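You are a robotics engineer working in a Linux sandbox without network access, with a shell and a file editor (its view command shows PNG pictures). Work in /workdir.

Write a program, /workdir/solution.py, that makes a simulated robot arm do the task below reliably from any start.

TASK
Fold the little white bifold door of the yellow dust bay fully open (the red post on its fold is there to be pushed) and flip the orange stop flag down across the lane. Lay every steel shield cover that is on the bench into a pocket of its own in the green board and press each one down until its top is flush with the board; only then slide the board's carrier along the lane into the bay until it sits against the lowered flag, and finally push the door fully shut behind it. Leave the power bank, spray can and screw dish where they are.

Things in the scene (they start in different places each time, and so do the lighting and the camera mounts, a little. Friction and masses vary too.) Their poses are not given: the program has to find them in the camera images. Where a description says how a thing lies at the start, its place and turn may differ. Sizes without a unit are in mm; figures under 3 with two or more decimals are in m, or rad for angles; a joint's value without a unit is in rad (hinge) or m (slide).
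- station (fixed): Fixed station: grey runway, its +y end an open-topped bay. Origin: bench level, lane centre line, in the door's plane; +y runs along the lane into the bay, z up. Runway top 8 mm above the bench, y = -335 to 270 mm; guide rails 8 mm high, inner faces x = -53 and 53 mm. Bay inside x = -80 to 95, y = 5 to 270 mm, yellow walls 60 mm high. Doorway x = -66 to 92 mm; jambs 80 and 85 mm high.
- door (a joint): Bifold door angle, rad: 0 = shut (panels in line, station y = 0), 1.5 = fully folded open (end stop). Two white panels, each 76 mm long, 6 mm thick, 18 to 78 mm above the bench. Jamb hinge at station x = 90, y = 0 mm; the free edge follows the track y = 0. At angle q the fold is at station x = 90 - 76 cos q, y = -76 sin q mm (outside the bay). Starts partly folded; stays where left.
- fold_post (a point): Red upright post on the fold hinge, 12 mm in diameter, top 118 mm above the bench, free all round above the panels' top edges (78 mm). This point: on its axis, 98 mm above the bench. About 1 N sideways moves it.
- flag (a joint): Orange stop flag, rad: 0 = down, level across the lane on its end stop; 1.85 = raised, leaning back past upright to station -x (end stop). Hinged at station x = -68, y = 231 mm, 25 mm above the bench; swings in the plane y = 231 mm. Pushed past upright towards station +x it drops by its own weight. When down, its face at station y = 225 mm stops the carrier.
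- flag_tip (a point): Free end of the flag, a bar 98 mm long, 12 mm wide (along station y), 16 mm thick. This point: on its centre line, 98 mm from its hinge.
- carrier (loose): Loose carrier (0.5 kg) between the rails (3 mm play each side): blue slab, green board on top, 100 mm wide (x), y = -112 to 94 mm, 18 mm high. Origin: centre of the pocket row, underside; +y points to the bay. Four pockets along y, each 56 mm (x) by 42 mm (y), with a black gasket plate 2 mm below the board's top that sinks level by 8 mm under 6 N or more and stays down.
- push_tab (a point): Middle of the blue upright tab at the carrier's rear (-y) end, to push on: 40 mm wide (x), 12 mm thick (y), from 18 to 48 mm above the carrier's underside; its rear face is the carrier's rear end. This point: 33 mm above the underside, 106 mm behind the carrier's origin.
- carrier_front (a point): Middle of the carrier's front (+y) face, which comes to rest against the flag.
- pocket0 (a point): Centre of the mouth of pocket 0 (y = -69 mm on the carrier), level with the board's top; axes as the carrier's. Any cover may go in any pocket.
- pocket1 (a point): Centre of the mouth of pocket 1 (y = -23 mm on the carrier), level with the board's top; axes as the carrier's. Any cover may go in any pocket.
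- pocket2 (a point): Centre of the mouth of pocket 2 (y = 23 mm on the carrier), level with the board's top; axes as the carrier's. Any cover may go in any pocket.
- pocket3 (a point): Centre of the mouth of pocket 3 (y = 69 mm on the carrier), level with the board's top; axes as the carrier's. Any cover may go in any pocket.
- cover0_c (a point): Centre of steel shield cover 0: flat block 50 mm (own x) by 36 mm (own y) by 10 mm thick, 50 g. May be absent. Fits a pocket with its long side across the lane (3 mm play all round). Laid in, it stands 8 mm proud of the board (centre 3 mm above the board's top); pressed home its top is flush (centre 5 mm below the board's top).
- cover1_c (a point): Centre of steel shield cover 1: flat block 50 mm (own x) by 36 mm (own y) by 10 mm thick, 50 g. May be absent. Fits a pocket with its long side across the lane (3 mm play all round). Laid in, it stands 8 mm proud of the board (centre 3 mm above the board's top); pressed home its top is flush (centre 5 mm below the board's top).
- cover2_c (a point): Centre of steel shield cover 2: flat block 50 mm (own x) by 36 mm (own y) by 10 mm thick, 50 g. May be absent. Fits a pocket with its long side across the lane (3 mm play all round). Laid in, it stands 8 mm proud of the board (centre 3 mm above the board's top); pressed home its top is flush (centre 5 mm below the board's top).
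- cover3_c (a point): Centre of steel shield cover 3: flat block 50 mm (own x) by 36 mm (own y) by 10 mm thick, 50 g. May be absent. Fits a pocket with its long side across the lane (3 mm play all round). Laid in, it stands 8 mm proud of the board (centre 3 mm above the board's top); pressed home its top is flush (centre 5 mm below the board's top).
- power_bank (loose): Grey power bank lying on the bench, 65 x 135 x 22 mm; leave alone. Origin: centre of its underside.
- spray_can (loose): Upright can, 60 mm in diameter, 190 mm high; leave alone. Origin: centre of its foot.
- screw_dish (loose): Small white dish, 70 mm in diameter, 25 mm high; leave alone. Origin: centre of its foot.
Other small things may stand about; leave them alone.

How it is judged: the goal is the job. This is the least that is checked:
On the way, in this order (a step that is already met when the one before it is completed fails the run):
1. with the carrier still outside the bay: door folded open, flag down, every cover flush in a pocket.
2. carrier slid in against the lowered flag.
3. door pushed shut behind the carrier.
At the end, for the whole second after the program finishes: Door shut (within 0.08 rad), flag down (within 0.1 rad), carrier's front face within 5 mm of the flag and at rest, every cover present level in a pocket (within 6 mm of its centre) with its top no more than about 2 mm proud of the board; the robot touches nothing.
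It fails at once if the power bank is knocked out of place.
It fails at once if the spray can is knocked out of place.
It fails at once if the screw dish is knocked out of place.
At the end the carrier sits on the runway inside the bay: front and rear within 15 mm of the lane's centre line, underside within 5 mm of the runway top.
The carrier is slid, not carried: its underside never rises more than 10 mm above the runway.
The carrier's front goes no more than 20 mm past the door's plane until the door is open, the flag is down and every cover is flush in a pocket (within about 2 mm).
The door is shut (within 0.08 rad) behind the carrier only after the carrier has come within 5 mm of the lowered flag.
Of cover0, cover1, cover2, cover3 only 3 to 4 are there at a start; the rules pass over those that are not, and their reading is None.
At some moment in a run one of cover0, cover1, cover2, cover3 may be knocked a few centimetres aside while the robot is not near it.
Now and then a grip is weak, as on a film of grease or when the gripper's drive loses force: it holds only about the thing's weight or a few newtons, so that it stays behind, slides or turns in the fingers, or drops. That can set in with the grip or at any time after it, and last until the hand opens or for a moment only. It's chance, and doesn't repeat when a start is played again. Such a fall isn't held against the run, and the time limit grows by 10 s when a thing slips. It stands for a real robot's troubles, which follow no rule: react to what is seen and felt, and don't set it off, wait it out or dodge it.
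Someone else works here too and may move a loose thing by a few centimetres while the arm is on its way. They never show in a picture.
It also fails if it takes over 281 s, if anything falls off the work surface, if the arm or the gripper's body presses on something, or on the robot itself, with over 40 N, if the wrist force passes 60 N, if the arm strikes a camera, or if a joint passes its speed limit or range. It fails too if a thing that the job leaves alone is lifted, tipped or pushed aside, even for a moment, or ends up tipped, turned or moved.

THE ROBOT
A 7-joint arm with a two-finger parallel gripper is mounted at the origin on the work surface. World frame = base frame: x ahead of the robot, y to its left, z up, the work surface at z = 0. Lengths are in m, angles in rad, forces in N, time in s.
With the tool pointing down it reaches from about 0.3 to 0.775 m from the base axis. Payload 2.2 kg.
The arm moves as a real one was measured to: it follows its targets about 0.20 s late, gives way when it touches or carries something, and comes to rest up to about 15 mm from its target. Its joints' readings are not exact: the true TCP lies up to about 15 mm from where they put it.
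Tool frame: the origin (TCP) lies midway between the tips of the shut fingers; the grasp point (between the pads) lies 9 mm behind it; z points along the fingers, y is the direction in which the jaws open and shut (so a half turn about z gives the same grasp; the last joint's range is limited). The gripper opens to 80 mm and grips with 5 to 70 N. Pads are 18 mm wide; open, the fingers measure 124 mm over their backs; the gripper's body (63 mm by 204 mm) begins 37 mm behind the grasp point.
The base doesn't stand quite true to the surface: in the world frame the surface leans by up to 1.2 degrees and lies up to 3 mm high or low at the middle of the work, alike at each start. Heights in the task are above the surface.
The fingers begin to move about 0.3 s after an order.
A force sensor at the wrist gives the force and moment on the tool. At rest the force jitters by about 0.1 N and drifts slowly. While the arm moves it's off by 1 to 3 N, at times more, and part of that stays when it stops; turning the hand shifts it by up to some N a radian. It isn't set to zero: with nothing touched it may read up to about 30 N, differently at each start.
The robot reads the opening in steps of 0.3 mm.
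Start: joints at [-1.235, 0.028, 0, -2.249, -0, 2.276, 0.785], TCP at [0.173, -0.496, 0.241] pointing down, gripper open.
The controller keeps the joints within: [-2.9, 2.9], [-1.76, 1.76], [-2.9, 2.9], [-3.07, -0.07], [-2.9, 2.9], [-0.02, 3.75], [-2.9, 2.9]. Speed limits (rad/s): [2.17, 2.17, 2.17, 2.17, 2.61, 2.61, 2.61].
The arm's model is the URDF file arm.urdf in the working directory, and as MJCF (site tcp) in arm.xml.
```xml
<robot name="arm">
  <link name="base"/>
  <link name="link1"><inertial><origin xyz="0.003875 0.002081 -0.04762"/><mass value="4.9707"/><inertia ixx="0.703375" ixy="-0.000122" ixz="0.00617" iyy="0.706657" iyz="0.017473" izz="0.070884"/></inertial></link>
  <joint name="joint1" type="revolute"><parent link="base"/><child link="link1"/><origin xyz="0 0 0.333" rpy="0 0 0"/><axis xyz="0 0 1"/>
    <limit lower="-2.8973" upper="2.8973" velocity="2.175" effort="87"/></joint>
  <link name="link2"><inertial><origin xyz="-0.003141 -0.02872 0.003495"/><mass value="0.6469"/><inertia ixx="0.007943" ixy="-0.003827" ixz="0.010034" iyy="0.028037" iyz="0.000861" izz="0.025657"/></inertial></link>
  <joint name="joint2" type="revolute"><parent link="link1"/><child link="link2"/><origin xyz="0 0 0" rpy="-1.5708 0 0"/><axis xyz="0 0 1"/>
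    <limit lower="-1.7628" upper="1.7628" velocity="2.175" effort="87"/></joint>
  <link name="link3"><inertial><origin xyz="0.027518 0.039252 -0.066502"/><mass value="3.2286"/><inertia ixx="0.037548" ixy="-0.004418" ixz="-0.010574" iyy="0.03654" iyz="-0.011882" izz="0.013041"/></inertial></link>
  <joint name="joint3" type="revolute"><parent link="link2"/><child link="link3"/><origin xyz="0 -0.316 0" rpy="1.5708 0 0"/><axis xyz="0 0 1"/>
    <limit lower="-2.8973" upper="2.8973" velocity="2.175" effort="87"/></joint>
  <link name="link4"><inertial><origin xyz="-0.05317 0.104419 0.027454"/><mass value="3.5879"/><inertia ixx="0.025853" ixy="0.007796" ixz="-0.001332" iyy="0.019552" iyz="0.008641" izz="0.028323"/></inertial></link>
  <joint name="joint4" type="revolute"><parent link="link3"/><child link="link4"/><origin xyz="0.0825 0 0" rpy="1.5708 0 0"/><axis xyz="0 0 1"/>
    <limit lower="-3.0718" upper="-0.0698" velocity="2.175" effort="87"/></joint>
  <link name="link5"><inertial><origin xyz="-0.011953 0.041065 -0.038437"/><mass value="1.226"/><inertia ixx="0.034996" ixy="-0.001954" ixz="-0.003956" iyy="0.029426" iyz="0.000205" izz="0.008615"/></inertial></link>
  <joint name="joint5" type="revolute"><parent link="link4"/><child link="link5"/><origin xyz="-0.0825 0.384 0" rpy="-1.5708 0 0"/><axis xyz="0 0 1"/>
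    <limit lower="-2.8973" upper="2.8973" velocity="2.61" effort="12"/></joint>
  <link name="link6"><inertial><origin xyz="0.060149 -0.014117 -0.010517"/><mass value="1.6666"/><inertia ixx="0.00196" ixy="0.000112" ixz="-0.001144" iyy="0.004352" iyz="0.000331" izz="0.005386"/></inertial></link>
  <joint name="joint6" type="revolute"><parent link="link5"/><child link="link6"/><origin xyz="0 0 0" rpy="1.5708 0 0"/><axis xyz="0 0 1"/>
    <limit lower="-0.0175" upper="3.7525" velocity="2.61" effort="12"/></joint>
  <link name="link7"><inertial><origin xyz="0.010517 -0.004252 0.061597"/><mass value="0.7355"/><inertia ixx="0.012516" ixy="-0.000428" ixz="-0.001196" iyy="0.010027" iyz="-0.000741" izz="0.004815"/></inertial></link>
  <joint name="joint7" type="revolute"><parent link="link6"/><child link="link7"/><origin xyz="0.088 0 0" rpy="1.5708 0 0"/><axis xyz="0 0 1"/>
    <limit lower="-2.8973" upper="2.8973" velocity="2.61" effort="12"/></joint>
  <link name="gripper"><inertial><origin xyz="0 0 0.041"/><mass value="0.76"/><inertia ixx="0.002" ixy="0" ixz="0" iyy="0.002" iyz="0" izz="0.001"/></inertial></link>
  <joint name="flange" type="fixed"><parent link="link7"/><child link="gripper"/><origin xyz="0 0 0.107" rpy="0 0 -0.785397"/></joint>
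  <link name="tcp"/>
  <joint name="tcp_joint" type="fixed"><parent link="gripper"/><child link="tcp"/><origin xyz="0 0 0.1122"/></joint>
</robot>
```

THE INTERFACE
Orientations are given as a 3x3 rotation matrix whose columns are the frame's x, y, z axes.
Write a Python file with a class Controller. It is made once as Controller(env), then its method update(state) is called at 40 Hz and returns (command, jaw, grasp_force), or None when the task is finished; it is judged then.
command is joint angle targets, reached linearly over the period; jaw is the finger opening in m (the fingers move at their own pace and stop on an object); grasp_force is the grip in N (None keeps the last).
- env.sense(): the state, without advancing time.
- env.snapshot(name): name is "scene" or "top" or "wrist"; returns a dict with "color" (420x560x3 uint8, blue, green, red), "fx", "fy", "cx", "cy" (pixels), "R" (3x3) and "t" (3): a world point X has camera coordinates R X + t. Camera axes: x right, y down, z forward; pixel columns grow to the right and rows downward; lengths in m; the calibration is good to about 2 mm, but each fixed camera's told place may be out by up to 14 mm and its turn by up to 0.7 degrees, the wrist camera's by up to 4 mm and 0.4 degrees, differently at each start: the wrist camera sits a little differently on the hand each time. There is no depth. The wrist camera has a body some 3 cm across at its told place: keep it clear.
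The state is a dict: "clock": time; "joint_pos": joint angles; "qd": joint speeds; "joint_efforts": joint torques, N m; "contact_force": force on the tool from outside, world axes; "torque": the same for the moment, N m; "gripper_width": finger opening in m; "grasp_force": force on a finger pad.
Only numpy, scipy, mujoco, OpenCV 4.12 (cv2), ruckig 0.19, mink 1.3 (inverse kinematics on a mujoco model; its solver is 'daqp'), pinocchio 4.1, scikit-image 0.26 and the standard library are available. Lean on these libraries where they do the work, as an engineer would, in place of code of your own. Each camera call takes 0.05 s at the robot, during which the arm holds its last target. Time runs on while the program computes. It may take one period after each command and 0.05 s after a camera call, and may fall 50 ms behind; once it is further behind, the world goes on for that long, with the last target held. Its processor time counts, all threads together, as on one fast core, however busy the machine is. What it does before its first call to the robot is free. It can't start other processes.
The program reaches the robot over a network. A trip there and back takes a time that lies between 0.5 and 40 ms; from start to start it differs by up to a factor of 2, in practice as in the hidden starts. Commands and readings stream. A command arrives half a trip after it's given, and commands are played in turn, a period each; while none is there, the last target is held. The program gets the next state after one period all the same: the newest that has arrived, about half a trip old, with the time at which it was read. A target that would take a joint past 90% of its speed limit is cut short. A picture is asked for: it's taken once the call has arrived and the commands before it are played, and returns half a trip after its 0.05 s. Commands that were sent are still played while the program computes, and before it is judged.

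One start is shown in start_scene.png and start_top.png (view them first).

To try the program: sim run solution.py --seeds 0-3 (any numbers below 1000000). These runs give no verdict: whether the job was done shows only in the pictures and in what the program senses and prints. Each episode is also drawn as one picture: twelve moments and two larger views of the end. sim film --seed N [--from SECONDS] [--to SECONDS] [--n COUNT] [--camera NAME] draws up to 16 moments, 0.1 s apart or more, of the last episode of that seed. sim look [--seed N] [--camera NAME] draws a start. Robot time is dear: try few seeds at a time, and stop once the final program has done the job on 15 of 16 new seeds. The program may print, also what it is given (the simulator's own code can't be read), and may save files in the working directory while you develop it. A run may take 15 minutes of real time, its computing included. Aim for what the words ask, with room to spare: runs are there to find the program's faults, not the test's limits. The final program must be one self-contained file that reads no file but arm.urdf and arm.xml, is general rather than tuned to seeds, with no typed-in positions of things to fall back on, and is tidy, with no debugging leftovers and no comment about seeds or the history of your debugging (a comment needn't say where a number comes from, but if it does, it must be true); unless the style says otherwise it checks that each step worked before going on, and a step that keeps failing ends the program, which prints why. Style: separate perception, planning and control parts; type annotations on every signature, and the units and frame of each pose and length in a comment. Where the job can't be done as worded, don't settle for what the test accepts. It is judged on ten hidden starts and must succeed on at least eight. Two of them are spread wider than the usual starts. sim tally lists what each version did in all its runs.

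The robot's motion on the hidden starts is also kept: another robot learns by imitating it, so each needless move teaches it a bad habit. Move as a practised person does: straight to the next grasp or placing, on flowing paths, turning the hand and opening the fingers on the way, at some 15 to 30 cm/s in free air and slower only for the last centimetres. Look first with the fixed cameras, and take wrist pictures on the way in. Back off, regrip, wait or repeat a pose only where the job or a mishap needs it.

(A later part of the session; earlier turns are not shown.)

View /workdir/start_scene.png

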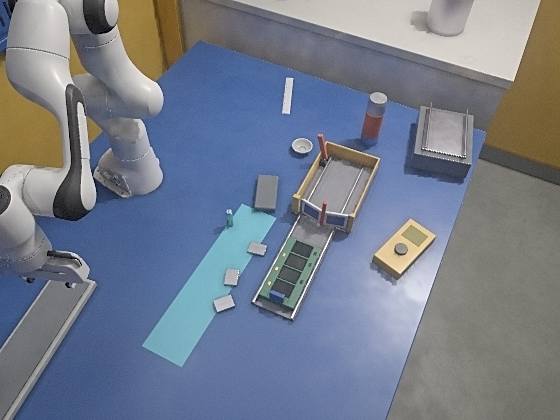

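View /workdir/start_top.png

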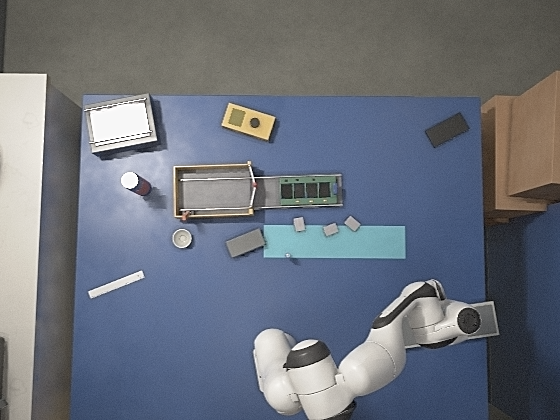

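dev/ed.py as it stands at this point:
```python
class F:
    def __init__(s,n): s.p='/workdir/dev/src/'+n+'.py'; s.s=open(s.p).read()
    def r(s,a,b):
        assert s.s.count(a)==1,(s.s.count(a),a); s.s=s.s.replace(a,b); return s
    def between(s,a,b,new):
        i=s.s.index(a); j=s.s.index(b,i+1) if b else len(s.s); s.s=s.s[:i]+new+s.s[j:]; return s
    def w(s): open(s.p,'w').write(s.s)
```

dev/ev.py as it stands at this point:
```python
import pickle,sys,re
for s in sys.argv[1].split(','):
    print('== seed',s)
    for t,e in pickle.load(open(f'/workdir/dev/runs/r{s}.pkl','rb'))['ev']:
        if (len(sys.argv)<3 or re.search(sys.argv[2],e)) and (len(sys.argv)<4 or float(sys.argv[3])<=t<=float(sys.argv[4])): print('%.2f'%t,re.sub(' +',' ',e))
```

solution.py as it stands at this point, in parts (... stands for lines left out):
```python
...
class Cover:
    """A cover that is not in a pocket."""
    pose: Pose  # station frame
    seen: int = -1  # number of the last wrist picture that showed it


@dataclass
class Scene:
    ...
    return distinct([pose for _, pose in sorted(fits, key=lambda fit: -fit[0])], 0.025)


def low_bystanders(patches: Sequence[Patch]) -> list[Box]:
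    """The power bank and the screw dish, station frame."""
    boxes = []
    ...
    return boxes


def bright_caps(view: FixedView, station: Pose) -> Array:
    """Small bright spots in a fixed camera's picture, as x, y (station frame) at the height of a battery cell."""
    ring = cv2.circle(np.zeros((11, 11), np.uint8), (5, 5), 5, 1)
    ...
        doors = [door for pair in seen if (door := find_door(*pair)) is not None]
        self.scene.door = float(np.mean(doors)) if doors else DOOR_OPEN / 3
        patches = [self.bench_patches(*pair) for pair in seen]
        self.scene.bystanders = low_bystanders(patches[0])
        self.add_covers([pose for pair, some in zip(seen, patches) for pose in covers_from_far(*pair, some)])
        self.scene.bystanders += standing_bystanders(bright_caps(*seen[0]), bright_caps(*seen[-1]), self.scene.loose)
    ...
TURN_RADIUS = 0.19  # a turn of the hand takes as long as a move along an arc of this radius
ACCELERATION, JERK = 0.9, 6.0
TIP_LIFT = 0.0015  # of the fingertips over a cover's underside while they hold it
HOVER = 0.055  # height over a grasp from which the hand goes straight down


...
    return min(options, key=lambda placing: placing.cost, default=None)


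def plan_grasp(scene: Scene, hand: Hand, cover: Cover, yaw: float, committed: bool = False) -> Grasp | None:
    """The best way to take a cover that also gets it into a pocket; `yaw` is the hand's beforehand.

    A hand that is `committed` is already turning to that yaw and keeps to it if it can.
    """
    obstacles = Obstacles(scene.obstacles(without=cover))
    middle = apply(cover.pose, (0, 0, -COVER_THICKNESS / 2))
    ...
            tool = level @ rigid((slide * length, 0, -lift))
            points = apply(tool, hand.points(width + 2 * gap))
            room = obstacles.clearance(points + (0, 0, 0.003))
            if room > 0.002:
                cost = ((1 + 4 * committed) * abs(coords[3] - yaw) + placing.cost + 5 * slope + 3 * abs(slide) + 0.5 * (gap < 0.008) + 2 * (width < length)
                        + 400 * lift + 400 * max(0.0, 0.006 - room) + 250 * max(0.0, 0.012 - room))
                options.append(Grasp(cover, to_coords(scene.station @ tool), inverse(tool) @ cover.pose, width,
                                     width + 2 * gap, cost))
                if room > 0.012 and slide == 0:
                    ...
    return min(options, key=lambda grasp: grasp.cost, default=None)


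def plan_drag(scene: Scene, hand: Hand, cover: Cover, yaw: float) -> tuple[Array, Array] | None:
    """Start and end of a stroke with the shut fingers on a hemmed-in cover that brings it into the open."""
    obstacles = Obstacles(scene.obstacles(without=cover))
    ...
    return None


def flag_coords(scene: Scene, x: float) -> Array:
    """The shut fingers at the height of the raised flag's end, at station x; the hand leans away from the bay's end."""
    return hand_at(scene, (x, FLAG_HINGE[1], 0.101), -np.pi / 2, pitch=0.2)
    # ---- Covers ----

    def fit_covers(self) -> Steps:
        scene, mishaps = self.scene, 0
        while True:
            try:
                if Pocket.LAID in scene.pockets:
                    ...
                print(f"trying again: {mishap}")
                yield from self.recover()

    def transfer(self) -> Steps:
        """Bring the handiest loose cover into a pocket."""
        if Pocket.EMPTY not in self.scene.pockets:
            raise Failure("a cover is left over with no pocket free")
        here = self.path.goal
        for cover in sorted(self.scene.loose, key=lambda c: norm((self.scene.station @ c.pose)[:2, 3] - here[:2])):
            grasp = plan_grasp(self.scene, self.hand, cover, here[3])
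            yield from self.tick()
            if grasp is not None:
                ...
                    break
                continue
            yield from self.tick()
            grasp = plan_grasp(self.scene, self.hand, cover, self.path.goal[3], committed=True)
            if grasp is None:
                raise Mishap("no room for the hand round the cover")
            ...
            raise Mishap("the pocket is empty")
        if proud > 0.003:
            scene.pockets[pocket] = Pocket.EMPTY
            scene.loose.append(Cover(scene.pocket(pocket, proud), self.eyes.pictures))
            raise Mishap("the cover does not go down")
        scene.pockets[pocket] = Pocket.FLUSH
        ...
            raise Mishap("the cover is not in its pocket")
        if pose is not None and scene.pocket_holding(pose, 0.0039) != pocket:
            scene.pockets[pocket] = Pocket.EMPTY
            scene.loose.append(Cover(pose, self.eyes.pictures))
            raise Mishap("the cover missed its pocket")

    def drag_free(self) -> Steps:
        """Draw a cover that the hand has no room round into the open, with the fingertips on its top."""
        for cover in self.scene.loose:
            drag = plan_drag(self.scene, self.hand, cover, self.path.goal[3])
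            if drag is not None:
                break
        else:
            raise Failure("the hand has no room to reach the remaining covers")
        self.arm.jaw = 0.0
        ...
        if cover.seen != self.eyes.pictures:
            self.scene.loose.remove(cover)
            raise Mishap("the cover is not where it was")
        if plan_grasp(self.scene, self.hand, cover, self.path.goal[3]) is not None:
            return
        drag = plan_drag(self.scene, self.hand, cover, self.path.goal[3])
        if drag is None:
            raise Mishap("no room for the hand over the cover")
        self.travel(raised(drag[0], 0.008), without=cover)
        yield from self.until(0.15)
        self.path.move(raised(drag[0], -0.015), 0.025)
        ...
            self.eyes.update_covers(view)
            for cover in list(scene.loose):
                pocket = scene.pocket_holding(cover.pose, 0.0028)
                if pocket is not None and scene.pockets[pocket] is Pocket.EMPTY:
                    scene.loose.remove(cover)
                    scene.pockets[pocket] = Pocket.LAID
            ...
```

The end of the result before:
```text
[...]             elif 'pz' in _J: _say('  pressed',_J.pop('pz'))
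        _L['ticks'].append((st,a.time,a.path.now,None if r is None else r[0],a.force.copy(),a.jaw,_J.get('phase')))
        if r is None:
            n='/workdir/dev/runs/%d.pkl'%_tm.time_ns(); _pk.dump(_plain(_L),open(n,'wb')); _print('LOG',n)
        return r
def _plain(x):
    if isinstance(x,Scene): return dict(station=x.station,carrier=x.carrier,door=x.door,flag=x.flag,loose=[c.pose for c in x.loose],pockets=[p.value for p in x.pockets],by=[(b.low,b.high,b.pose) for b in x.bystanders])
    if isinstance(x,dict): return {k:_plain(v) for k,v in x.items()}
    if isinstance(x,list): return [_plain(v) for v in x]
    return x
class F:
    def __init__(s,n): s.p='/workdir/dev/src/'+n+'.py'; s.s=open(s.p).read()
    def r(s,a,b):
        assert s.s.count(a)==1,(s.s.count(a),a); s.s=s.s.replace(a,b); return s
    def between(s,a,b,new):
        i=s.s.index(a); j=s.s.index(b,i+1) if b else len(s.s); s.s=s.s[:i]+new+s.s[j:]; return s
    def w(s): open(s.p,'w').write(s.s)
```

```bash
cd /workdir && cat dev/t11.py dev/tp.py dev/t12.py; ls dev/runs dev/starts | head -60; python dev/t11.py 2>&1 | tail -80
```

View /workdir/start_scene.png

```text
from vw import *
class Env:
    def __init__(s,d): s.d=d
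    def snapshot(s,n): return s.d[n]
arm=Arm(D[0]['st']); sk=arm.skeleton()
import collections
for s in range(20,74): D.append({**D[0],'top':{**D[0]['top'],'color':cv2.imread(f'dev/looks/top_{s}.png')}})
for s,d in enumerate(D):
    if s>=20: Eyes.FIXED=('top',)
    t0=time.process_time()
    try: e=Eyes(Env(d),arm.tool,sk,.0804)
    except Failure as x: print(s,x); continue
    sc=e.scene; hand=Hand(e.mount[:3,3]); t1=time.process_time(); o=[]
    if s>=20: sc.bystanders=[b for b in sc.bystanders if b.high[2]<.05 or norm((sc.station@b.pose)[:2,3]-(.355,-.035))<.035]
    for c in sc.loose:
        g=plan_grasp(sc,hand,c,-1.57); o.append('%d/%d/%d'%(g.width*1000,g.opening*1000,g.held[0,3]*1000) if g else ('DRAG' if plan_drag(sc,hand,c,-1.57) else 'NONE'))
    print(s,list(e.stations),len(sc.loose),''.join('bdS'[(b.high[2]>.023)+(b.high[2]>.05)] for b in sc.bystanders),o,round(t1-t0,2),round(time.process_time()-t1,3))
import pickle,glob,time,sys,numpy as np,cv2
sys.path.insert(0,'/workdir/dev')
open('/workdir/dev/part.py','w').write(''.join(open(f).read() for f in sorted(glob.glob('/workdir/dev/src/*.py'))))
from part import *
from probe1 import fk
np.set_printoptions(precision=2,suppress=True,linewidth=180)
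D=[pickle.load(open(f'/workdir/dev/starts/s{s}.pkl','rb')) for s in range(20)]
def tool_of(q):
    p,R,_=fk(q); T=np.eye(4); T[:3,:3]=R; T[:3,3]=p; return T
def drawbox(im,v,b,col,f=1,off=(0,0)):
    P=(v.project(b.corners())-off+.5)*f-.5
    for i in range(8):
        for k in (1,2,4):
            if i&k==0: cv2.line(im,tuple(np.rint(P[i]*8).astype(int).tolist()),tuple(np.rint(P[i|k]*8).astype(int).tolist()),col,1,cv2.LINE_AA,3)
def drawpts(im,v,pts,col,f=1,off=(0,0)):
    for p in (v.project(pts)-off+.5)*f-.5: cv2.circle(im,tuple(np.rint(p).astype(int).tolist()),0,col,-1)
def grid(ims,n):
    ims=list(ims)+[ims[0]*0]*(-len(ims)%n); return np.vstack([np.hstack(ims[i:i+n]) for i in range(0,len(ims),n)])
from vw import *
class Env:
    def __init__(s,d): s.d=d
    def snapshot(s,n): return s.d[n]
arm=Arm(D[0]['st']); sk=arm.skeleton(); ims=[]
for s in map(int,sys.argv[1].split(',')):
    d=D[s] if s<20 else {**D[0],'top':{**D[0]['top'],'color':cv2.imread(f'dev/looks/top_{s}.png')}}
    Eyes.FIXED=('top',) if s>=20 else ('top','scene'); v=View(d['top']); off=(170,140); im=cv2.resize(v.image[140:310,170:430],None,fx=2.4,fy=2.4,interpolation=cv2.INTER_CUBIC)
    try:
      e=Eyes(Env(d),arm.tool,sk,.0804); sc=e.scene; hand=Hand(e.mount[:3,3]); st=e.stations['top']
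      for b in sc.bystanders: drawbox(im,v,b.moved(st),(0,255,255),2.4,off)
      for c in sc.loose: drawbox(im,v,COVER.moved(st@c.pose),(0,255,0) if plan_grasp(sc,hand,c,-1.57) else (0,0,255),2.4,off)
    except Failure: pass
    cv2.putText(im,str(s),(5,20),0,.6,(0,255,0),2); ims.append(im)
cv2.imwrite('dev/m.png',grid(ims,3))
dev/runs:
r0.pkl
r1.pkl
r17.pkl
r3.pkl
r9.pkl

dev/starts:
s0.pkl
s1.pkl
s10.pkl
s11.pkl
s12.pkl
s13.pkl
s14.pkl
s15.pkl
s16.pkl
s17.pkl
s18.pkl
s19.pkl
s2.pkl
s3.pkl
s4.pkl
s5.pkl
s6.pkl
s7.pkl
s8.pkl
s9.pkl
0 ['top', 'scene'] 4 bbddSS ['50/66/0', '36/52/0', '36/52/0', '36/52/-12'] 0.21 0.064
1 ['top', 'scene'] 4 bddS ['50/66/0', '50/66/0', '50/66/0', '50/66/0'] 0.25 0.055
2 ['top', 'scene'] 4 bddSS ['50/66/0', '36/52/0', '50/66/0', '36/52/12'] 0.24 0.055
3 ['top', 'scene'] 4 bbddS ['50/66/0', '50/66/0', '50/66/0', '50/66/0'] 0.24 0.057
4 ['top', 'scene'] 3 bbddSSS ['50/66/0', '50/66/0', '50/66/0'] 0.24 0.038
5 ['top', 'scene'] 4 bdd ['50/66/0', '50/66/0', '50/66/0', '36/52/0'] 0.26 0.051
6 ['top', 'scene'] 3 bddSS ['50/66/0', '50/66/0', '50/66/0'] 0.23 0.04
7 ['top', 'scene'] 4 bddSSS ['50/66/0', '50/66/0', '50/66/0', '50/66/0'] 0.24 0.058
8 ['top', 'scene'] 3 bdddS ['50/66/0', '50/66/0', '50/66/0'] 0.24 0.036
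9 ['top', 'scene'] 4 bddS ['50/66/0', 'DRAG', '50/66/0', '50/66/9'] 0.24 0.11
10 ['top', 'scene'] 4 bddS ['50/66/0', '50/66/0', '50/58/0', 'DRAG'] 0.18 0.139
11 ['top', 'scene'] 4 bbdSS ['50/66/0', '50/66/0', '50/66/0', '50/66/0'] 0.16 0.031
12 ['top', 'scene'] 3 bddS ['36/52/0', '50/66/0', '50/66/0'] 0.16 0.028
13 ['top', 'scene'] 4 bddS ['50/66/0', '50/66/0', '36/52/0', '50/66/0'] 0.17 0.037
14 ['top', 'scene'] 4 bbddSS ['50/66/8', '36/52/0', '50/66/0', '50/66/0'] 0.2 0.036
15 ['top', 'scene'] 4 bddS ['50/66/0', '50/66/0', '50/66/0', '50/66/0'] 0.16 0.037
16 ['top', 'scene'] 4 bbddS ['50/66/0', '50/66/0', '50/66/0', '50/66/0'] 0.15 0.031
17 ['top', 'scene'] 4 bbddS ['50/66/0', '50/66/0', 'DRAG', '50/66/0'] 0.16 0.055
18 ['top', 'scene'] 4 bddSS ['50/66/-8', '36/52/0', '36/52/12', '50/66/0'] 0.16 0.039
19 ['top', 'scene'] 3 bbdd ['50/66/-9', '50/66/0', '50/66/0'] 0.16 0.028
20 ['top'] 4 bbddS ['36/52/0', '50/66/0', '50/66/0', '50/66/-9'] 0.1 0.038
21 ['top'] 4 bddS ['50/66/0', '50/66/0', '50/66/0', '36/52/0'] 0.11 0.039
22 ['top'] 4 bddS ['50/66/0', '36/52/0', '50/66/0', '50/66/0'] 0.11 0.037
23 ['top'] 4 bddS ['50/66/0', '50/66/0', '50/66/0', '50/66/-8'] 0.11 0.039
24 ['top'] 3 bbddS ['50/66/0', '50/66/0', '50/66/0'] 0.11 0.024
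25 ['top'] 3 bddS ['50/66/0', '50/66/0', '50/66/0'] 0.1 0.025
26 ['top'] 3 bddS ['50/66/0', '50/66/0', '50/66/0'] 0.11 0.027
27 ['top'] 4 bddS ['50/66/9', '36/52/0', '50/66/0', '50/66/0'] 0.12 0.037
28 ['top'] 4 bbdd ['50/66/0', '50/66/0', '50/66/0', '50/66/0'] 0.12 0.044
29 ['top'] 3 bdd ['36/52/0', '50/66/0', '50/66/0'] 0.13 0.028
30 ['top'] 4 bbddS ['50/66/0', '50/66/0', 'DRAG', '50/66/0'] 0.14 0.085
31 ['top'] 3 bbbdS ['50/66/0', '50/66/0', '50/66/0'] 0.15 0.042
32 ['top'] 3 bddS ['50/66/0', 'DRAG', '36/52/0'] 0.14 0.079
33 ['top'] 3 bbdS ['50/66/0', '50/58/0', '50/58/0'] 0.16 0.041
34 ['top'] 4 bbddS ['50/66/0', '50/58/0', '50/66/0', '50/66/-8'] 0.15 0.066
35 ['top'] 4 bddSS ['50/66/0', '50/66/0', '50/66/0', '50/66/-8'] 0.15 0.063
36 ['top'] 4 bdd ['50/66/0', '50/66/0', 'DRAG', '50/66/0'] 0.19 0.091
37 ['top'] 3 bddS ['50/66/0', '50/66/0', '50/66/0'] 0.15 0.044
38 ['top'] 4 bddS ['50/66/0', '50/66/0', '50/66/0', '50/66/0'] 0.16 0.062
39 ['top'] 3 bbddS ['50/66/0', '50/58/0', '50/66/0'] 0.15 0.043
40 ['top'] 3 bddS ['50/66/0', '50/66/0', '50/66/-8'] 0.16 0.044
41 ['top'] 3 bbdddS ['50/66/0', '50/66/0', '50/66/0'] 0.15 0.042
42 ['top'] 4 bddS ['36/52/0', '50/66/0', '50/66/0', '50/66/0'] 0.16 0.057
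43 ['top'] 4 bbdS ['50/66/0', '36/52/0', '50/66/0', '50/66/0'] 0.16 0.054
44 ['top'] 3 bdS ['50/66/0', '50/66/0', '50/66/0'] 0.16 0.044
45 ['top'] 3 bbddS ['50/66/0', '50/66/0', '50/66/0'] 0.15 0.041
46 ['top'] 3 bbddS ['50/66/0', '50/66/0', '36/52/0'] 0.15 0.043
47 ['top'] 4 bddS ['50/66/0', '50/66/0', '36/44/0', '50/66/0'] 0.16 0.055
48 ['top'] 3 bddS ['50/66/0', '50/66/0', '36/52/0'] 0.15 0.038
49 ['top'] 4 bbddS ['50/66/0', '50/66/0', '50/66/0', '50/66/0'] 0.15 0.061
50 ['top'] 3 bbddS ['50/66/0', '50/66/0', '36/52/0'] 0.16 0.046
51 ['top'] 3 bdSS ['50/66/0', '50/66/0', '50/66/0'] 0.15 0.044
52 ['top'] 3 bbddS ['50/66/0', '50/66/0', '50/66/0'] 0.16 0.045
53 ['top'] 4 bbddS ['50/66/-9', '50/66/0', '50/66/0', '50/66/0'] 0.16 0.057
54 ['top'] 4 bbddS ['50/66/0', '50/66/0', '50/66/0', '50/66/0'] 0.15 0.049
55 ['top'] 4 bd ['50/66/0', '50/66/9', '50/66/0', '50/66/0'] 0.16 0.055
56 ['top'] 3 bbddS ['50/66/0', '50/66/0', '50/66/0'] 0.16 0.045
57 ['top'] 4 bd ['50/66/0', '50/66/0', '50/66/0', '50/66/0'] 0.16 0.046
58 ['top'] 3 bbddS ['50/66/0', '50/66/0', '36/52/0'] 0.15 0.038
59 ['top'] 3 bbddS ['50/66/0', '50/66/0', '50/66/0'] 0.15 0.035
60 ['top'] 4 bbddS ['50/66/0', '50/66/0', '50/66/0', '50/66/-8'] 0.15 0.059
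61 ['top'] 3 bddS ['50/66/0', '50/66/0', '50/66/0'] 0.15 0.036
62 ['top'] 4 bbbdd ['50/66/0', '50/66/0', '50/66/-9', '50/66/0'] 0.15 0.041
63 ['top'] 4 bddS ['50/66/0', '50/66/9', '50/66/0', '50/66/0'] 0.11 0.035
64 ['top'] 3 bd ['50/66/0', '50/66/0', 'DRAG'] 0.1 0.052
65 ['top'] 3 bddS ['50/66/0', '50/66/-8', '36/52/0'] 0.11 0.025
66 ['top'] 3 bbdS ['50/66/0', '50/66/0', '50/66/0'] 0.14 0.027
67 ['top'] 3 bddS ['50/66/0', '50/66/0', '50/66/0'] 0.11 0.033
68 ['top'] 3 bdd ['50/66/0', '36/52/0', '50/66/0'] 0.11 0.026
69 ['top'] 4 bd ['50/66/0', '50/66/0', '50/66/0', '50/66/0'] 0.11 0.03
70 ['top'] 4 bbdd ['50/66/0', '50/66/0', 'DRAG', '50/66/0'] 0.1 0.072
71 ['top'] 2 bdddS ['50/66/0', '36/52/0'] 0.1 0.019
72 ['top'] 4 bdd ['50/66/0', '50/66/0', '50/66/0', '50/66/0'] 0.1 0.034
73 ['top'] 3 bdddS ['36/52/0', '50/66/0', '50/66/0'] 0.11 0.032
```

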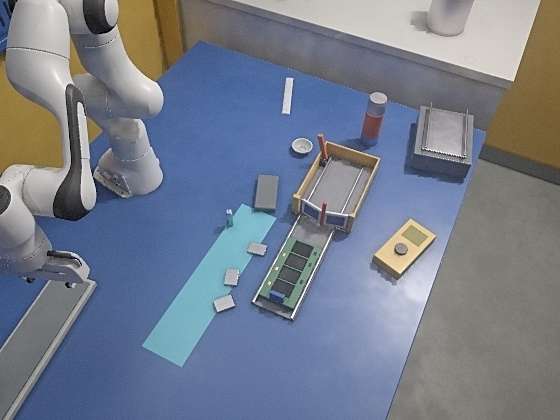

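```bash
cd /workdir && python dev/t12.py 8,71,73,9,41,64
```

View /workdir/dev/m.png

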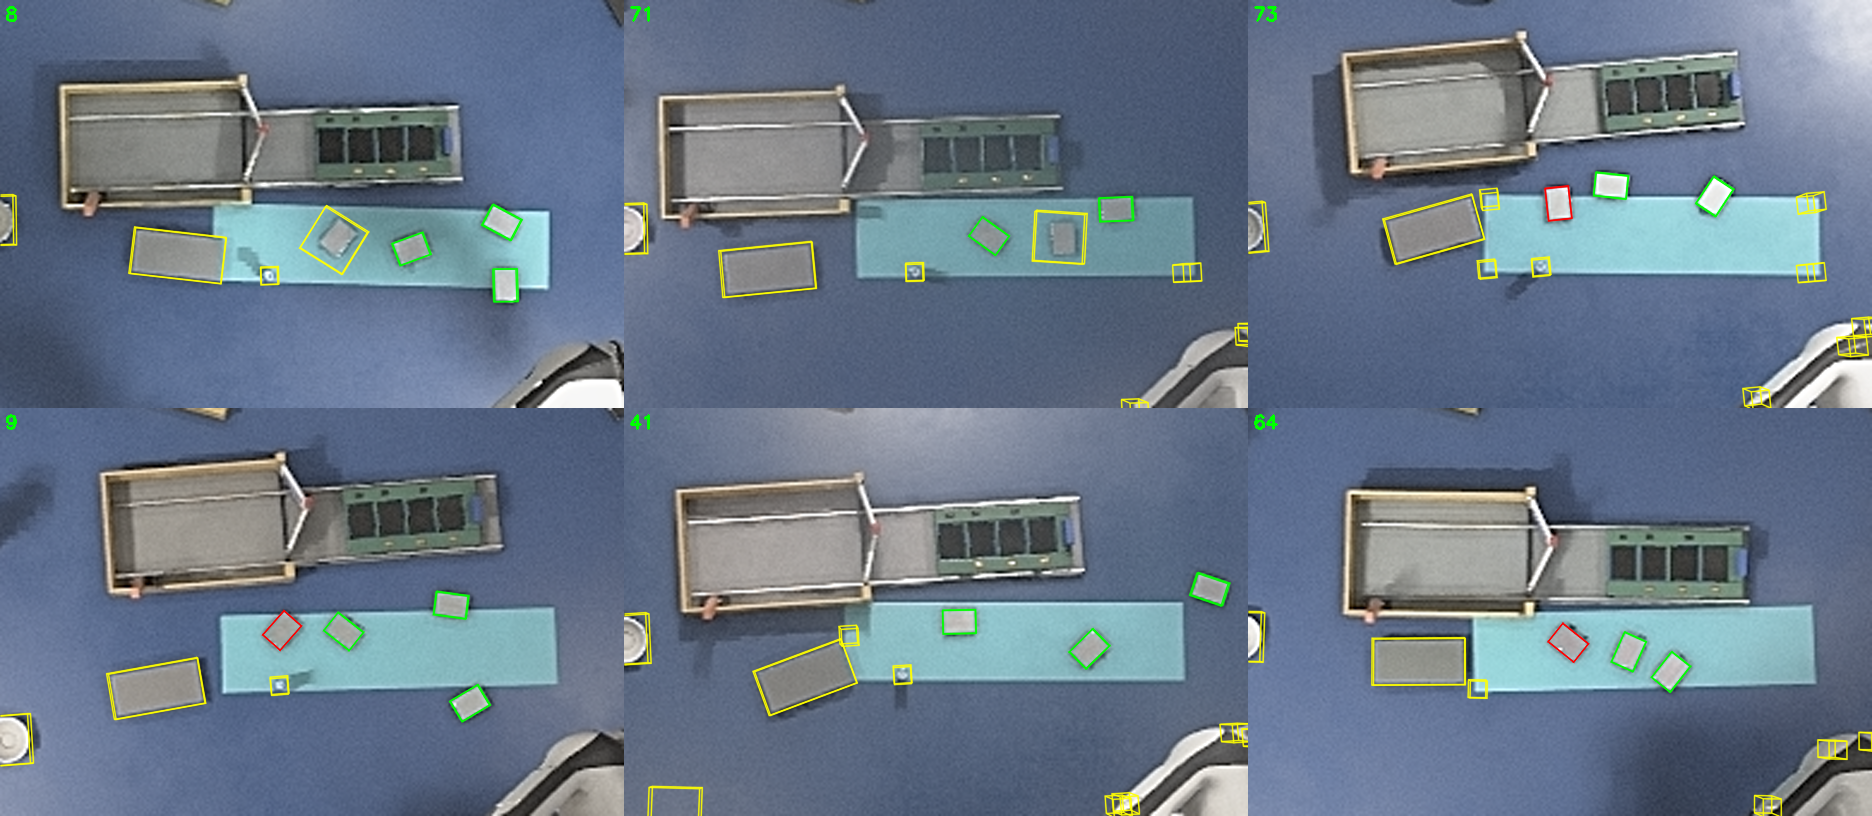

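```bash
cd /workdir && cat > dev/e5.py <<'E'
from ed import F
F('1_head').r('''    seen: int = -1  # number of the last wrist picture that showed it
''','''    seen: int = -1  # number of the last wrist picture that showed it
    astray: bool = False  # known to have missed its pocket, however close it looks
''').w()
F('2_perc').between('def low_bystanders','def bright_caps','''def low_bystanders(view: View, station: Pose, patches: Sequence[Patch]) -> list[Box]:
    """The power bank and the screw dish, which are grey or white all over; station frame."""
    grid = np.array(list(itertools.product(np.linspace(-0.4, 0.4, 9), np.linspace(-0.4, 0.4, 9), [0])))
    boxes = []
    for size, height, fill in (((0.135, 0.065), 0.022, 0.8), ((0.070, 0.070), 0.025, 0.7)):
        for pose in distinct([patch.pose for patch in patches_like(patches, size, (0.88, 1.2), fill)], 0.05):
            pixels = view.project(apply(station @ pose, grid * (*size, 0)))
            colours = np.array([sample(channel, pixels) for channel in view.bgr])
            neutral = np.ptp(colours, axis=0) < 0.25 * colours.max(axis=0)
            if neutral.mean() > 0.7 and not on_station(*pose[:2, 3], 0):
                half = np.array(size) / 2 + 0.003
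                boxes.append(Box((*-half, 0), (*half, height), planar(*pose[:2, 3], 0, yaw_of(pose))))
    return boxes


''').r("low_bystanders(patches[0])","low_bystanders(*seen[0], patches[0])").w()

F('3_plan').r('''def plan_grasp(scene: Scene, hand: Hand, cover: Cover, yaw: float, committed: bool = False) -> Grasp | None:
    """The best way to take a cover that also gets it into a pocket; `yaw` is the hand's beforehand.

    A hand that is `committed` is already turning to that yaw and keeps to it if it can.
    """''','''def plan_grasp(scene: Scene, hand: Hand, cover: Cover, yaw: float, least_room: float,
               committed: bool = False) -> Grasp | None:
    """The best way to take a cover that also gets it into a pocket; `yaw` is the hand's beforehand.

    The hand keeps `least_room` from everything else. One that is `committed` is already turning to
    that yaw and keeps to it if it can.
    """''').r('''            if room > 0.002:
                cost = ((1 + 4 * committed) * abs(coords[3] - yaw) + placing.cost + 5 * slope + 3 * abs(slide) + 0.5 * (gap < 0.008) + 2 * (width < length)
                        + 400 * lift + 400 * max(0.0, 0.006 - room) + 250 * max(0.0, 0.012 - room))
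''','''            if room > least_room:
                turning = (1 + 4 * committed) * abs(coords[3] - yaw) + placing.cost
                poor_hold = 5 * slope + 3 * abs(slide) + 2 * (width < length) + 400 * lift
                tightness = 0.5 * (gap < 0.008) + 400 * max(0.0, 0.006 - room) + 250 * max(0.0, 0.012 - room)
                cost = turning + poor_hold + tightness
''').between('def plan_drag','def flag_coords','''def drag_stances(scene: Scene, obstacles: Obstacles, points: Array, cover: Cover, yaw: float) -> list[Pose]:
    """Tool poses (station frame) with the fingertips on a cover's top, the best first.

    Leaning back lifts the wrist camera over the jambs.
    """
    stances = []
    spots = ((0, 0), (-0.01, 0), (0.01, 0), (0, -0.007), (0, 0.007))  # cover frame
    for turn, pitch, spot in itertools.product(np.arange(0, 2 * np.pi, np.pi / 8), (0, -0.25), spots):
        place = apply(cover.pose, (*spot, -PAD_HALF_X * np.sin(pitch)))
        tool = planar(*place, turn) @ rigid(rotvec=(0, pitch, 0)) @ POINTING_DOWN
        room = obstacles.clearance(apply(tool, points))
        if room > 0.002 and reachable(coords := to_coords(scene.station @ tool)):
            stances.append((abs(coords[3] - yaw) - 400 * min(room, 0.01) - pitch + 60 * norm(spot), tool))
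    return [tool for _, tool in sorted(stances, key=lambda stance: stance[0])]


def plan_drag(scene: Scene, hand: Hand, cover: Cover, yaw: float) -> tuple[Array, Array] | None:
    """Start and end of a stroke with the shut fingers on a hemmed-in cover that brings it into the open."""
    obstacles, points = Obstacles(scene.obstacles(without=cover)), hand.points(0.0)
    stances = drag_stances(scene, obstacles, points, cover, yaw)[:8]
    without = replace(scene, loose=[other for other in scene.loose if other is not cover])

    def passes(points: Array, shift: Array, room: float) -> bool:
        room = min(room, obstacles.clearance(points) - 0.001)
        return all(obstacles.clearance(points + share * shift) > room for share in np.linspace(1, 0.125, 8))

    for distance in (0.035, 0.06, 0.09, 0.12):
        options = []
        for heading in np.arange(0, 2 * np.pi, np.pi / 4):
            shift = distance * np.array([np.cos(heading), np.sin(heading), 0])
            if not passes(apply(cover.pose, Hand.HELD) + (0, 0, 0.002), shift, 0.006):
                continue
            tool = next((tool for tool in stances if passes(apply(tool, points), shift, 0.008)), None)
            if tool is not None:
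                start, end = (to_coords(scene.station @ pose) for pose in (tool, rigid(shift) @ tool))
                grasp = plan_grasp(without, hand, Cover(rigid(shift) @ cover.pose), end[3], AMPLE_ROOM)
                if grasp is not None:
                    options.append((grasp.cost + abs(start[3] - yaw), start, end))
        if options:
            return min(options, key=lambda option: option[0])[1:]
    return None


''').r('''HOVER = 0.055''','''AMPLE_ROOM, FAIR_ROOM, BARE_ROOM = 0.007, 0.003, 0.0005  # between the hand and its surroundings
HOVER = 0.055''').w()

F('4_ctrl').between('''        scene, mishaps = self.scene, 0
''','''    def transfer''','''        scene, mishaps, upset = self.scene, 0, False
        while True:
            try:
                if upset:
                    upset = False
                    yield from self.recover()
                elif Pocket.LAID in scene.pockets:
                    yield from self.press(scene.pockets.index(Pocket.LAID))
                elif scene.loose:
                    yield from self.transfer()
                elif scene.covers_accounted() < self.total:
                    yield from self.search()
                else:
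                    return
            except Mishap as mishap:
                mishaps, upset = mishaps + 1, True
                if mishaps > self.COVER_MISHAPS:
                    raise Failure(f"too many mishaps with the covers, the last: {mishap}") from mishap
                print(f"trying again: {mishap}")

''').r("plan_grasp(self.scene, self.hand, cover, here[3])","plan_grasp(self.scene, self.hand, cover, here[3], FAIR_ROOM)"
).r("self.path.goal[3], committed=True)","self.path.goal[3], BARE_ROOM, committed=True)"
).r('''        if plan_grasp(self.scene, self.hand, cover, self.path.goal[3]) is not None:
            return
        drag = plan_drag(self.scene, self.hand, cover, self.path.goal[3])
        if drag is None:
            raise Mishap("no room for the hand over the cover")
''','''        drag = plan_drag(self.scene, self.hand, cover, self.path.goal[3])
        if drag is None:
            raise Mishap("no room for the hand over the cover")
''').r("Cover(scene.pocket(pocket, proud), self.eyes.pictures)","Cover(scene.pocket(pocket, proud), self.eyes.pictures, astray=True)"
).r("scene.loose.append(Cover(pose, self.eyes.pictures))","scene.loose.append(Cover(pose, self.eyes.pictures, astray=True))"
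).r("if pocket is not None and scene.pockets[pocket] is Pocket.EMPTY:","if pocket is not None and scene.pockets[pocket] is Pocket.EMPTY and not cover.astray:"
).w()
E
PYTHONPATH=dev python dev/e5.py && sed -i 's/plan_grasp(sc,hand,c,-1.57)/plan_grasp(sc,hand,c,-1.57,FAIR_ROOM)/' dev/t11.py dev/t12.py && python dev/t11.py | awk '{print}' | grep -E "DRAG|NONE|^8 |^71 |^[0-9] "; python dev/t11.py | awk '{print $1,$3,$4,$5}' | tr '\n' ';'; python dev/ev.py 9 | tail -30
```

```text
0 ['top', 'scene'] 4 bbddSS ['50/66/0', '36/52/0', '36/52/0', 'DRAG'] 0.28 0.14
1 ['top', 'scene'] 4 bddS ['50/66/0', '50/66/0', '50/66/0', '50/66/0'] 0.22 0.046
2 ['top', 'scene'] 4 bddSS ['50/66/0', '36/52/0', '50/66/0', '36/52/12'] 0.22 0.034
3 ['top', 'scene'] 4 bbddS ['50/66/0', '50/66/0', '50/66/0', '50/66/0'] 0.16 0.034
4 ['top', 'scene'] 3 bbddSSS ['50/66/0', '50/66/0', '50/66/0'] 0.16 0.022
5 ['top', 'scene'] 4 bdd ['50/66/0', '50/66/0', '50/66/0', '36/52/0'] 0.18 0.034
6 ['top', 'scene'] 3 bddSS ['50/66/0', '50/66/0', '50/66/0'] 0.16 0.024
7 ['top', 'scene'] 4 bddSSS ['50/66/0', '50/66/0', '50/66/0', '50/66/0'] 0.17 0.038
8 ['top', 'scene'] 4 bddS ['50/66/0', '50/66/0', '50/66/0', '50/66/-8'] 0.16 0.039
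9 ['top', 'scene'] 4 bddS ['50/66/0', 'NONE', '50/66/0', '50/66/9'] 0.17 0.138
10 ['top', 'scene'] 4 bddS ['50/66/0', '50/66/0', '50/58/0', 'DRAG'] 0.16 0.117
17 ['top', 'scene'] 4 bbddS ['50/66/0', '50/66/0', 'DRAG', '50/66/0'] 0.15 0.128
27 ['top'] 4 bddS ['DRAG', '36/52/0', '50/66/0', '50/66/0'] 0.12 0.101
30 ['top'] 4 bbddS ['50/66/0', '50/66/0', 'DRAG', '50/66/0'] 0.1 0.096
32 ['top'] 3 bddS ['50/66/0', 'DRAG', '36/52/0'] 0.1 0.095
36 ['top'] 4 bdd ['50/66/0', '50/66/0', 'DRAG', '50/66/0'] 0.1 0.089
64 ['top'] 3 bd ['50/66/0', '50/66/0', 'DRAG'] 0.1 0.083
70 ['top'] 4 bbdd ['50/66/0', '50/66/0', 'DRAG', '50/66/0'] 0.1 0.095
71 ['top'] 3 bddS ['50/66/0', '50/66/0', '50/66/0'] 0.1 0.026
0 'scene'] 4 bbddSS;1 'scene'] 4 bddS;2 'scene'] 4 bddSS;3 'scene'] 4 bbddS;4 'scene'] 3 bbddSSS;5 'scene'] 4 bdd;6 'scene'] 3 bddSS;7 'scene'] 4 bddSSS;8 'scene'] 4 bddS;9 'scene'] 4 bddS;10 'scene'] 4 bddS;11 'scene'] 4 bbdSS;12 'scene'] 3 bddS;13 'scene'] 4 bddS;14 'scene'] 4 bbddSS;15 'scene'] 4 bddS;16 'scene'] 4 bbddS;17 'scene'] 4 bbddS;18 'scene'] 4 bddSS;19 'scene'] 3 bbdd;20 4 bbddS ['36/52/0',;21 4 bddS ['50/66/0',;22 4 bddS ['50/66/0',;23 4 bddS ['50/66/0',;24 3 bbddS ['50/66/0',;25 3 bddS ['50/66/0',;26 3 bddS ['50/66/0',;27 4 bddS ['DRAG',;28 4 bbdd ['50/66/0',;29 3 bdd ['36/52/0',;30 4 bbddS ['50/66/0',;31 3 bbbdS ['50/66/0',;32 3 bddS ['50/66/0',;33 3 bbdS ['50/66/0',;34 4 bbddS ['50/66/0',;35 4 bddSS ['50/66/0',;36 4 bdd ['50/66/0',;37 3 bddS ['50/66/0',;38 4 bddS ['50/66/0',;39 3 bbddS ['50/66/0',;40 3 bddS ['50/66/0',;41 3 bbdddS ['50/66/0',;42 4 bddS ['36/52/0',;43 4 bbdS ['50/66/0',;44 3 bdS ['50/66/0',;45 3 bbddS ['50/66/0',;46 3 bbddS ['50/66/0',;47 4 bddS ['50/66/0',;48 3 bddS ['50/66/0',;49 4 bbddS ['50/66/0',;50 3 bbddS ['50/66/0',;51 3 bdSS ['50/66/0',;52 3 bbddS ['50/66/0',;53 4 bbddS ['50/66/-9',;54 4 bbddS ['50/66/0',;55 4 bd ['50/66/0',;56 3 bbddS ['50/66/0',;57 4 bd ['50/66/0',;58 3 bbddS ['50/66/0',;59 3 bbddS ['50/66/0',;60 4 bbddS ['50/66/0',;61 3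 bddS ['50/66/0',;62 4 bbbd ['50/66/0',;63 4 bddS ['50/66/0',;64 3 bd ['50/66/0',;65 3 bddS ['50/66/0',;66 3 bbdS ['50/66/0',;67 3 bddS ['50/66/0',;68 3 bdd ['50/66/0',;69 4 bd ['50/66/0',;70 4 bbdd ['50/66/0',;71 3 bddS ['50/66/0',;72 4 bdd ['50/66/0',;73 3 bdddS ['36/52/0',;23.93 > lay_in [] [ 472.8 -312.5 1.3]
23.96 look 24 0 0 carrier [ 609.7 -240. 9. ][-0.4 -0.1 3.7] rel [ -0.6 -189. ] tool [-141.9 -252.4 0.1] ms 12
23.96  held [-0.5 -0. -9. ] ('[-0.7 0.1 -9. ]', 0.1, 0.0)
24.88 look 25 133 0 carrier [ 611.2 -239.8 9.7][-0.4 -0.2 3.4] rel [ -0.5 -188.9] tool [ -76.1 -209.9 42.6] ms 19
24.88  held [-0.7 0.1 -9. ] ('[-1.1 -0.4 -9.3]', 2.2, 0.0)
25.33 look 26 148 0 carrier [ 611.6 -240.1 10.1][-0.5 -0.2 3.5] rel [ -0.5 -189. ] tool [ -12.9 -173.5 45.1] ms 28
25.33  held [-0.7 0.1 -9. ] ('[ -1.7 -0.5 -11.7]', 14.9, 1.2)
25.93 look 27 158 0 carrier [ 612. -239.5 10.6][-0.5 -0.2 3.7] rel [ -0.4 -188.7] tool [ -0.7 -170.9 43.8] ms 17
25.93  held [-0.7 0.1 -9. ] ('[-1. 0.1 -8.1]', 1.6, -0.0)
26.63 look 28 160 0 carrier [ 611.5 -240.4 10.3][-0.5 -0.2 3.7] rel [ -0.5 -189.1] tool [ -1.1 -167.6 47.7] ms 15
26.63  held [-0.7 0.1 -9. ] ('[-0.8 0.1 -8.8]', 0.3, 0.1)
27.33 feel False force [-0.2 -0. -0.2] station [ -0.7 -166.7 28.2] left [ 0.4 -0.2 -1.6]
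27.71 > press [2] [ 609.9 -218. 29.5]
28.08 look 29 134 0 carrier [ 611.6 -240.1 10.4][-0.4 -0.2 3.6] rel [ -0.5 -189. ] tool [ 1.8 -168.2 36.8] ms 22
28.08  seated 2 [1.3 1.1 8. ][ 0. -0.1 0.4] [148, 57, 213, 205] [True, False, True, True]
29.28  pressed [-0.1 23.2 0.3]
29.41 > drag_free [] [ 610.8 -217.1 29.8]
33.71 look 30 0 0 carrier [ 611.6 -240.1 10.4][-0.4 -0.2 3.6] rel [ -0.5 -189. ] tool [-159.3 12.1 69.4] ms 19
33.71  covers ['*[442.4 -39.1 11. ]10.8'] 1
33.78 > approach [] [439.9 -49.2 64.6]
35.16 look 31 0 0 carrier [ 611.6 -240.1 10.4][-0.4 -0.2 3.6] rel [ -0.5 -189. ] tool [-161. 14.2 60.6] ms 18
35.16  covers ['*[442.6 -39.4 10.7]10.5'] 1
35.64 look 32 1 27 carrier [ 613.4 -236.4 12.9][-0.4 -0.2 3.4] rel [ -0.3 -189. ] tool [-164.4 10.8 55.7] ms 17
35.64  covers ['*[442.8 -38.6 12. ]9.3'] 1
35.72 !! trying again: no room for the hand round the cover
35.72 > recover [] [437. -46.7 58.1]
36.54 look 33 9 31 carrier [ 616. -232.1 12.3][-0.3 -0.4 3.7] rel [ 1.3 -185.4] tool [-164. 11.4 85.5] ms 20
36.54  covers ['[443. -39. 11.6]9.5'] 1
36.62 > drag_free [] [436.7 -46.4 87.4]
36.62 !! stopped: the hand has no room to reach the remaining covers
```

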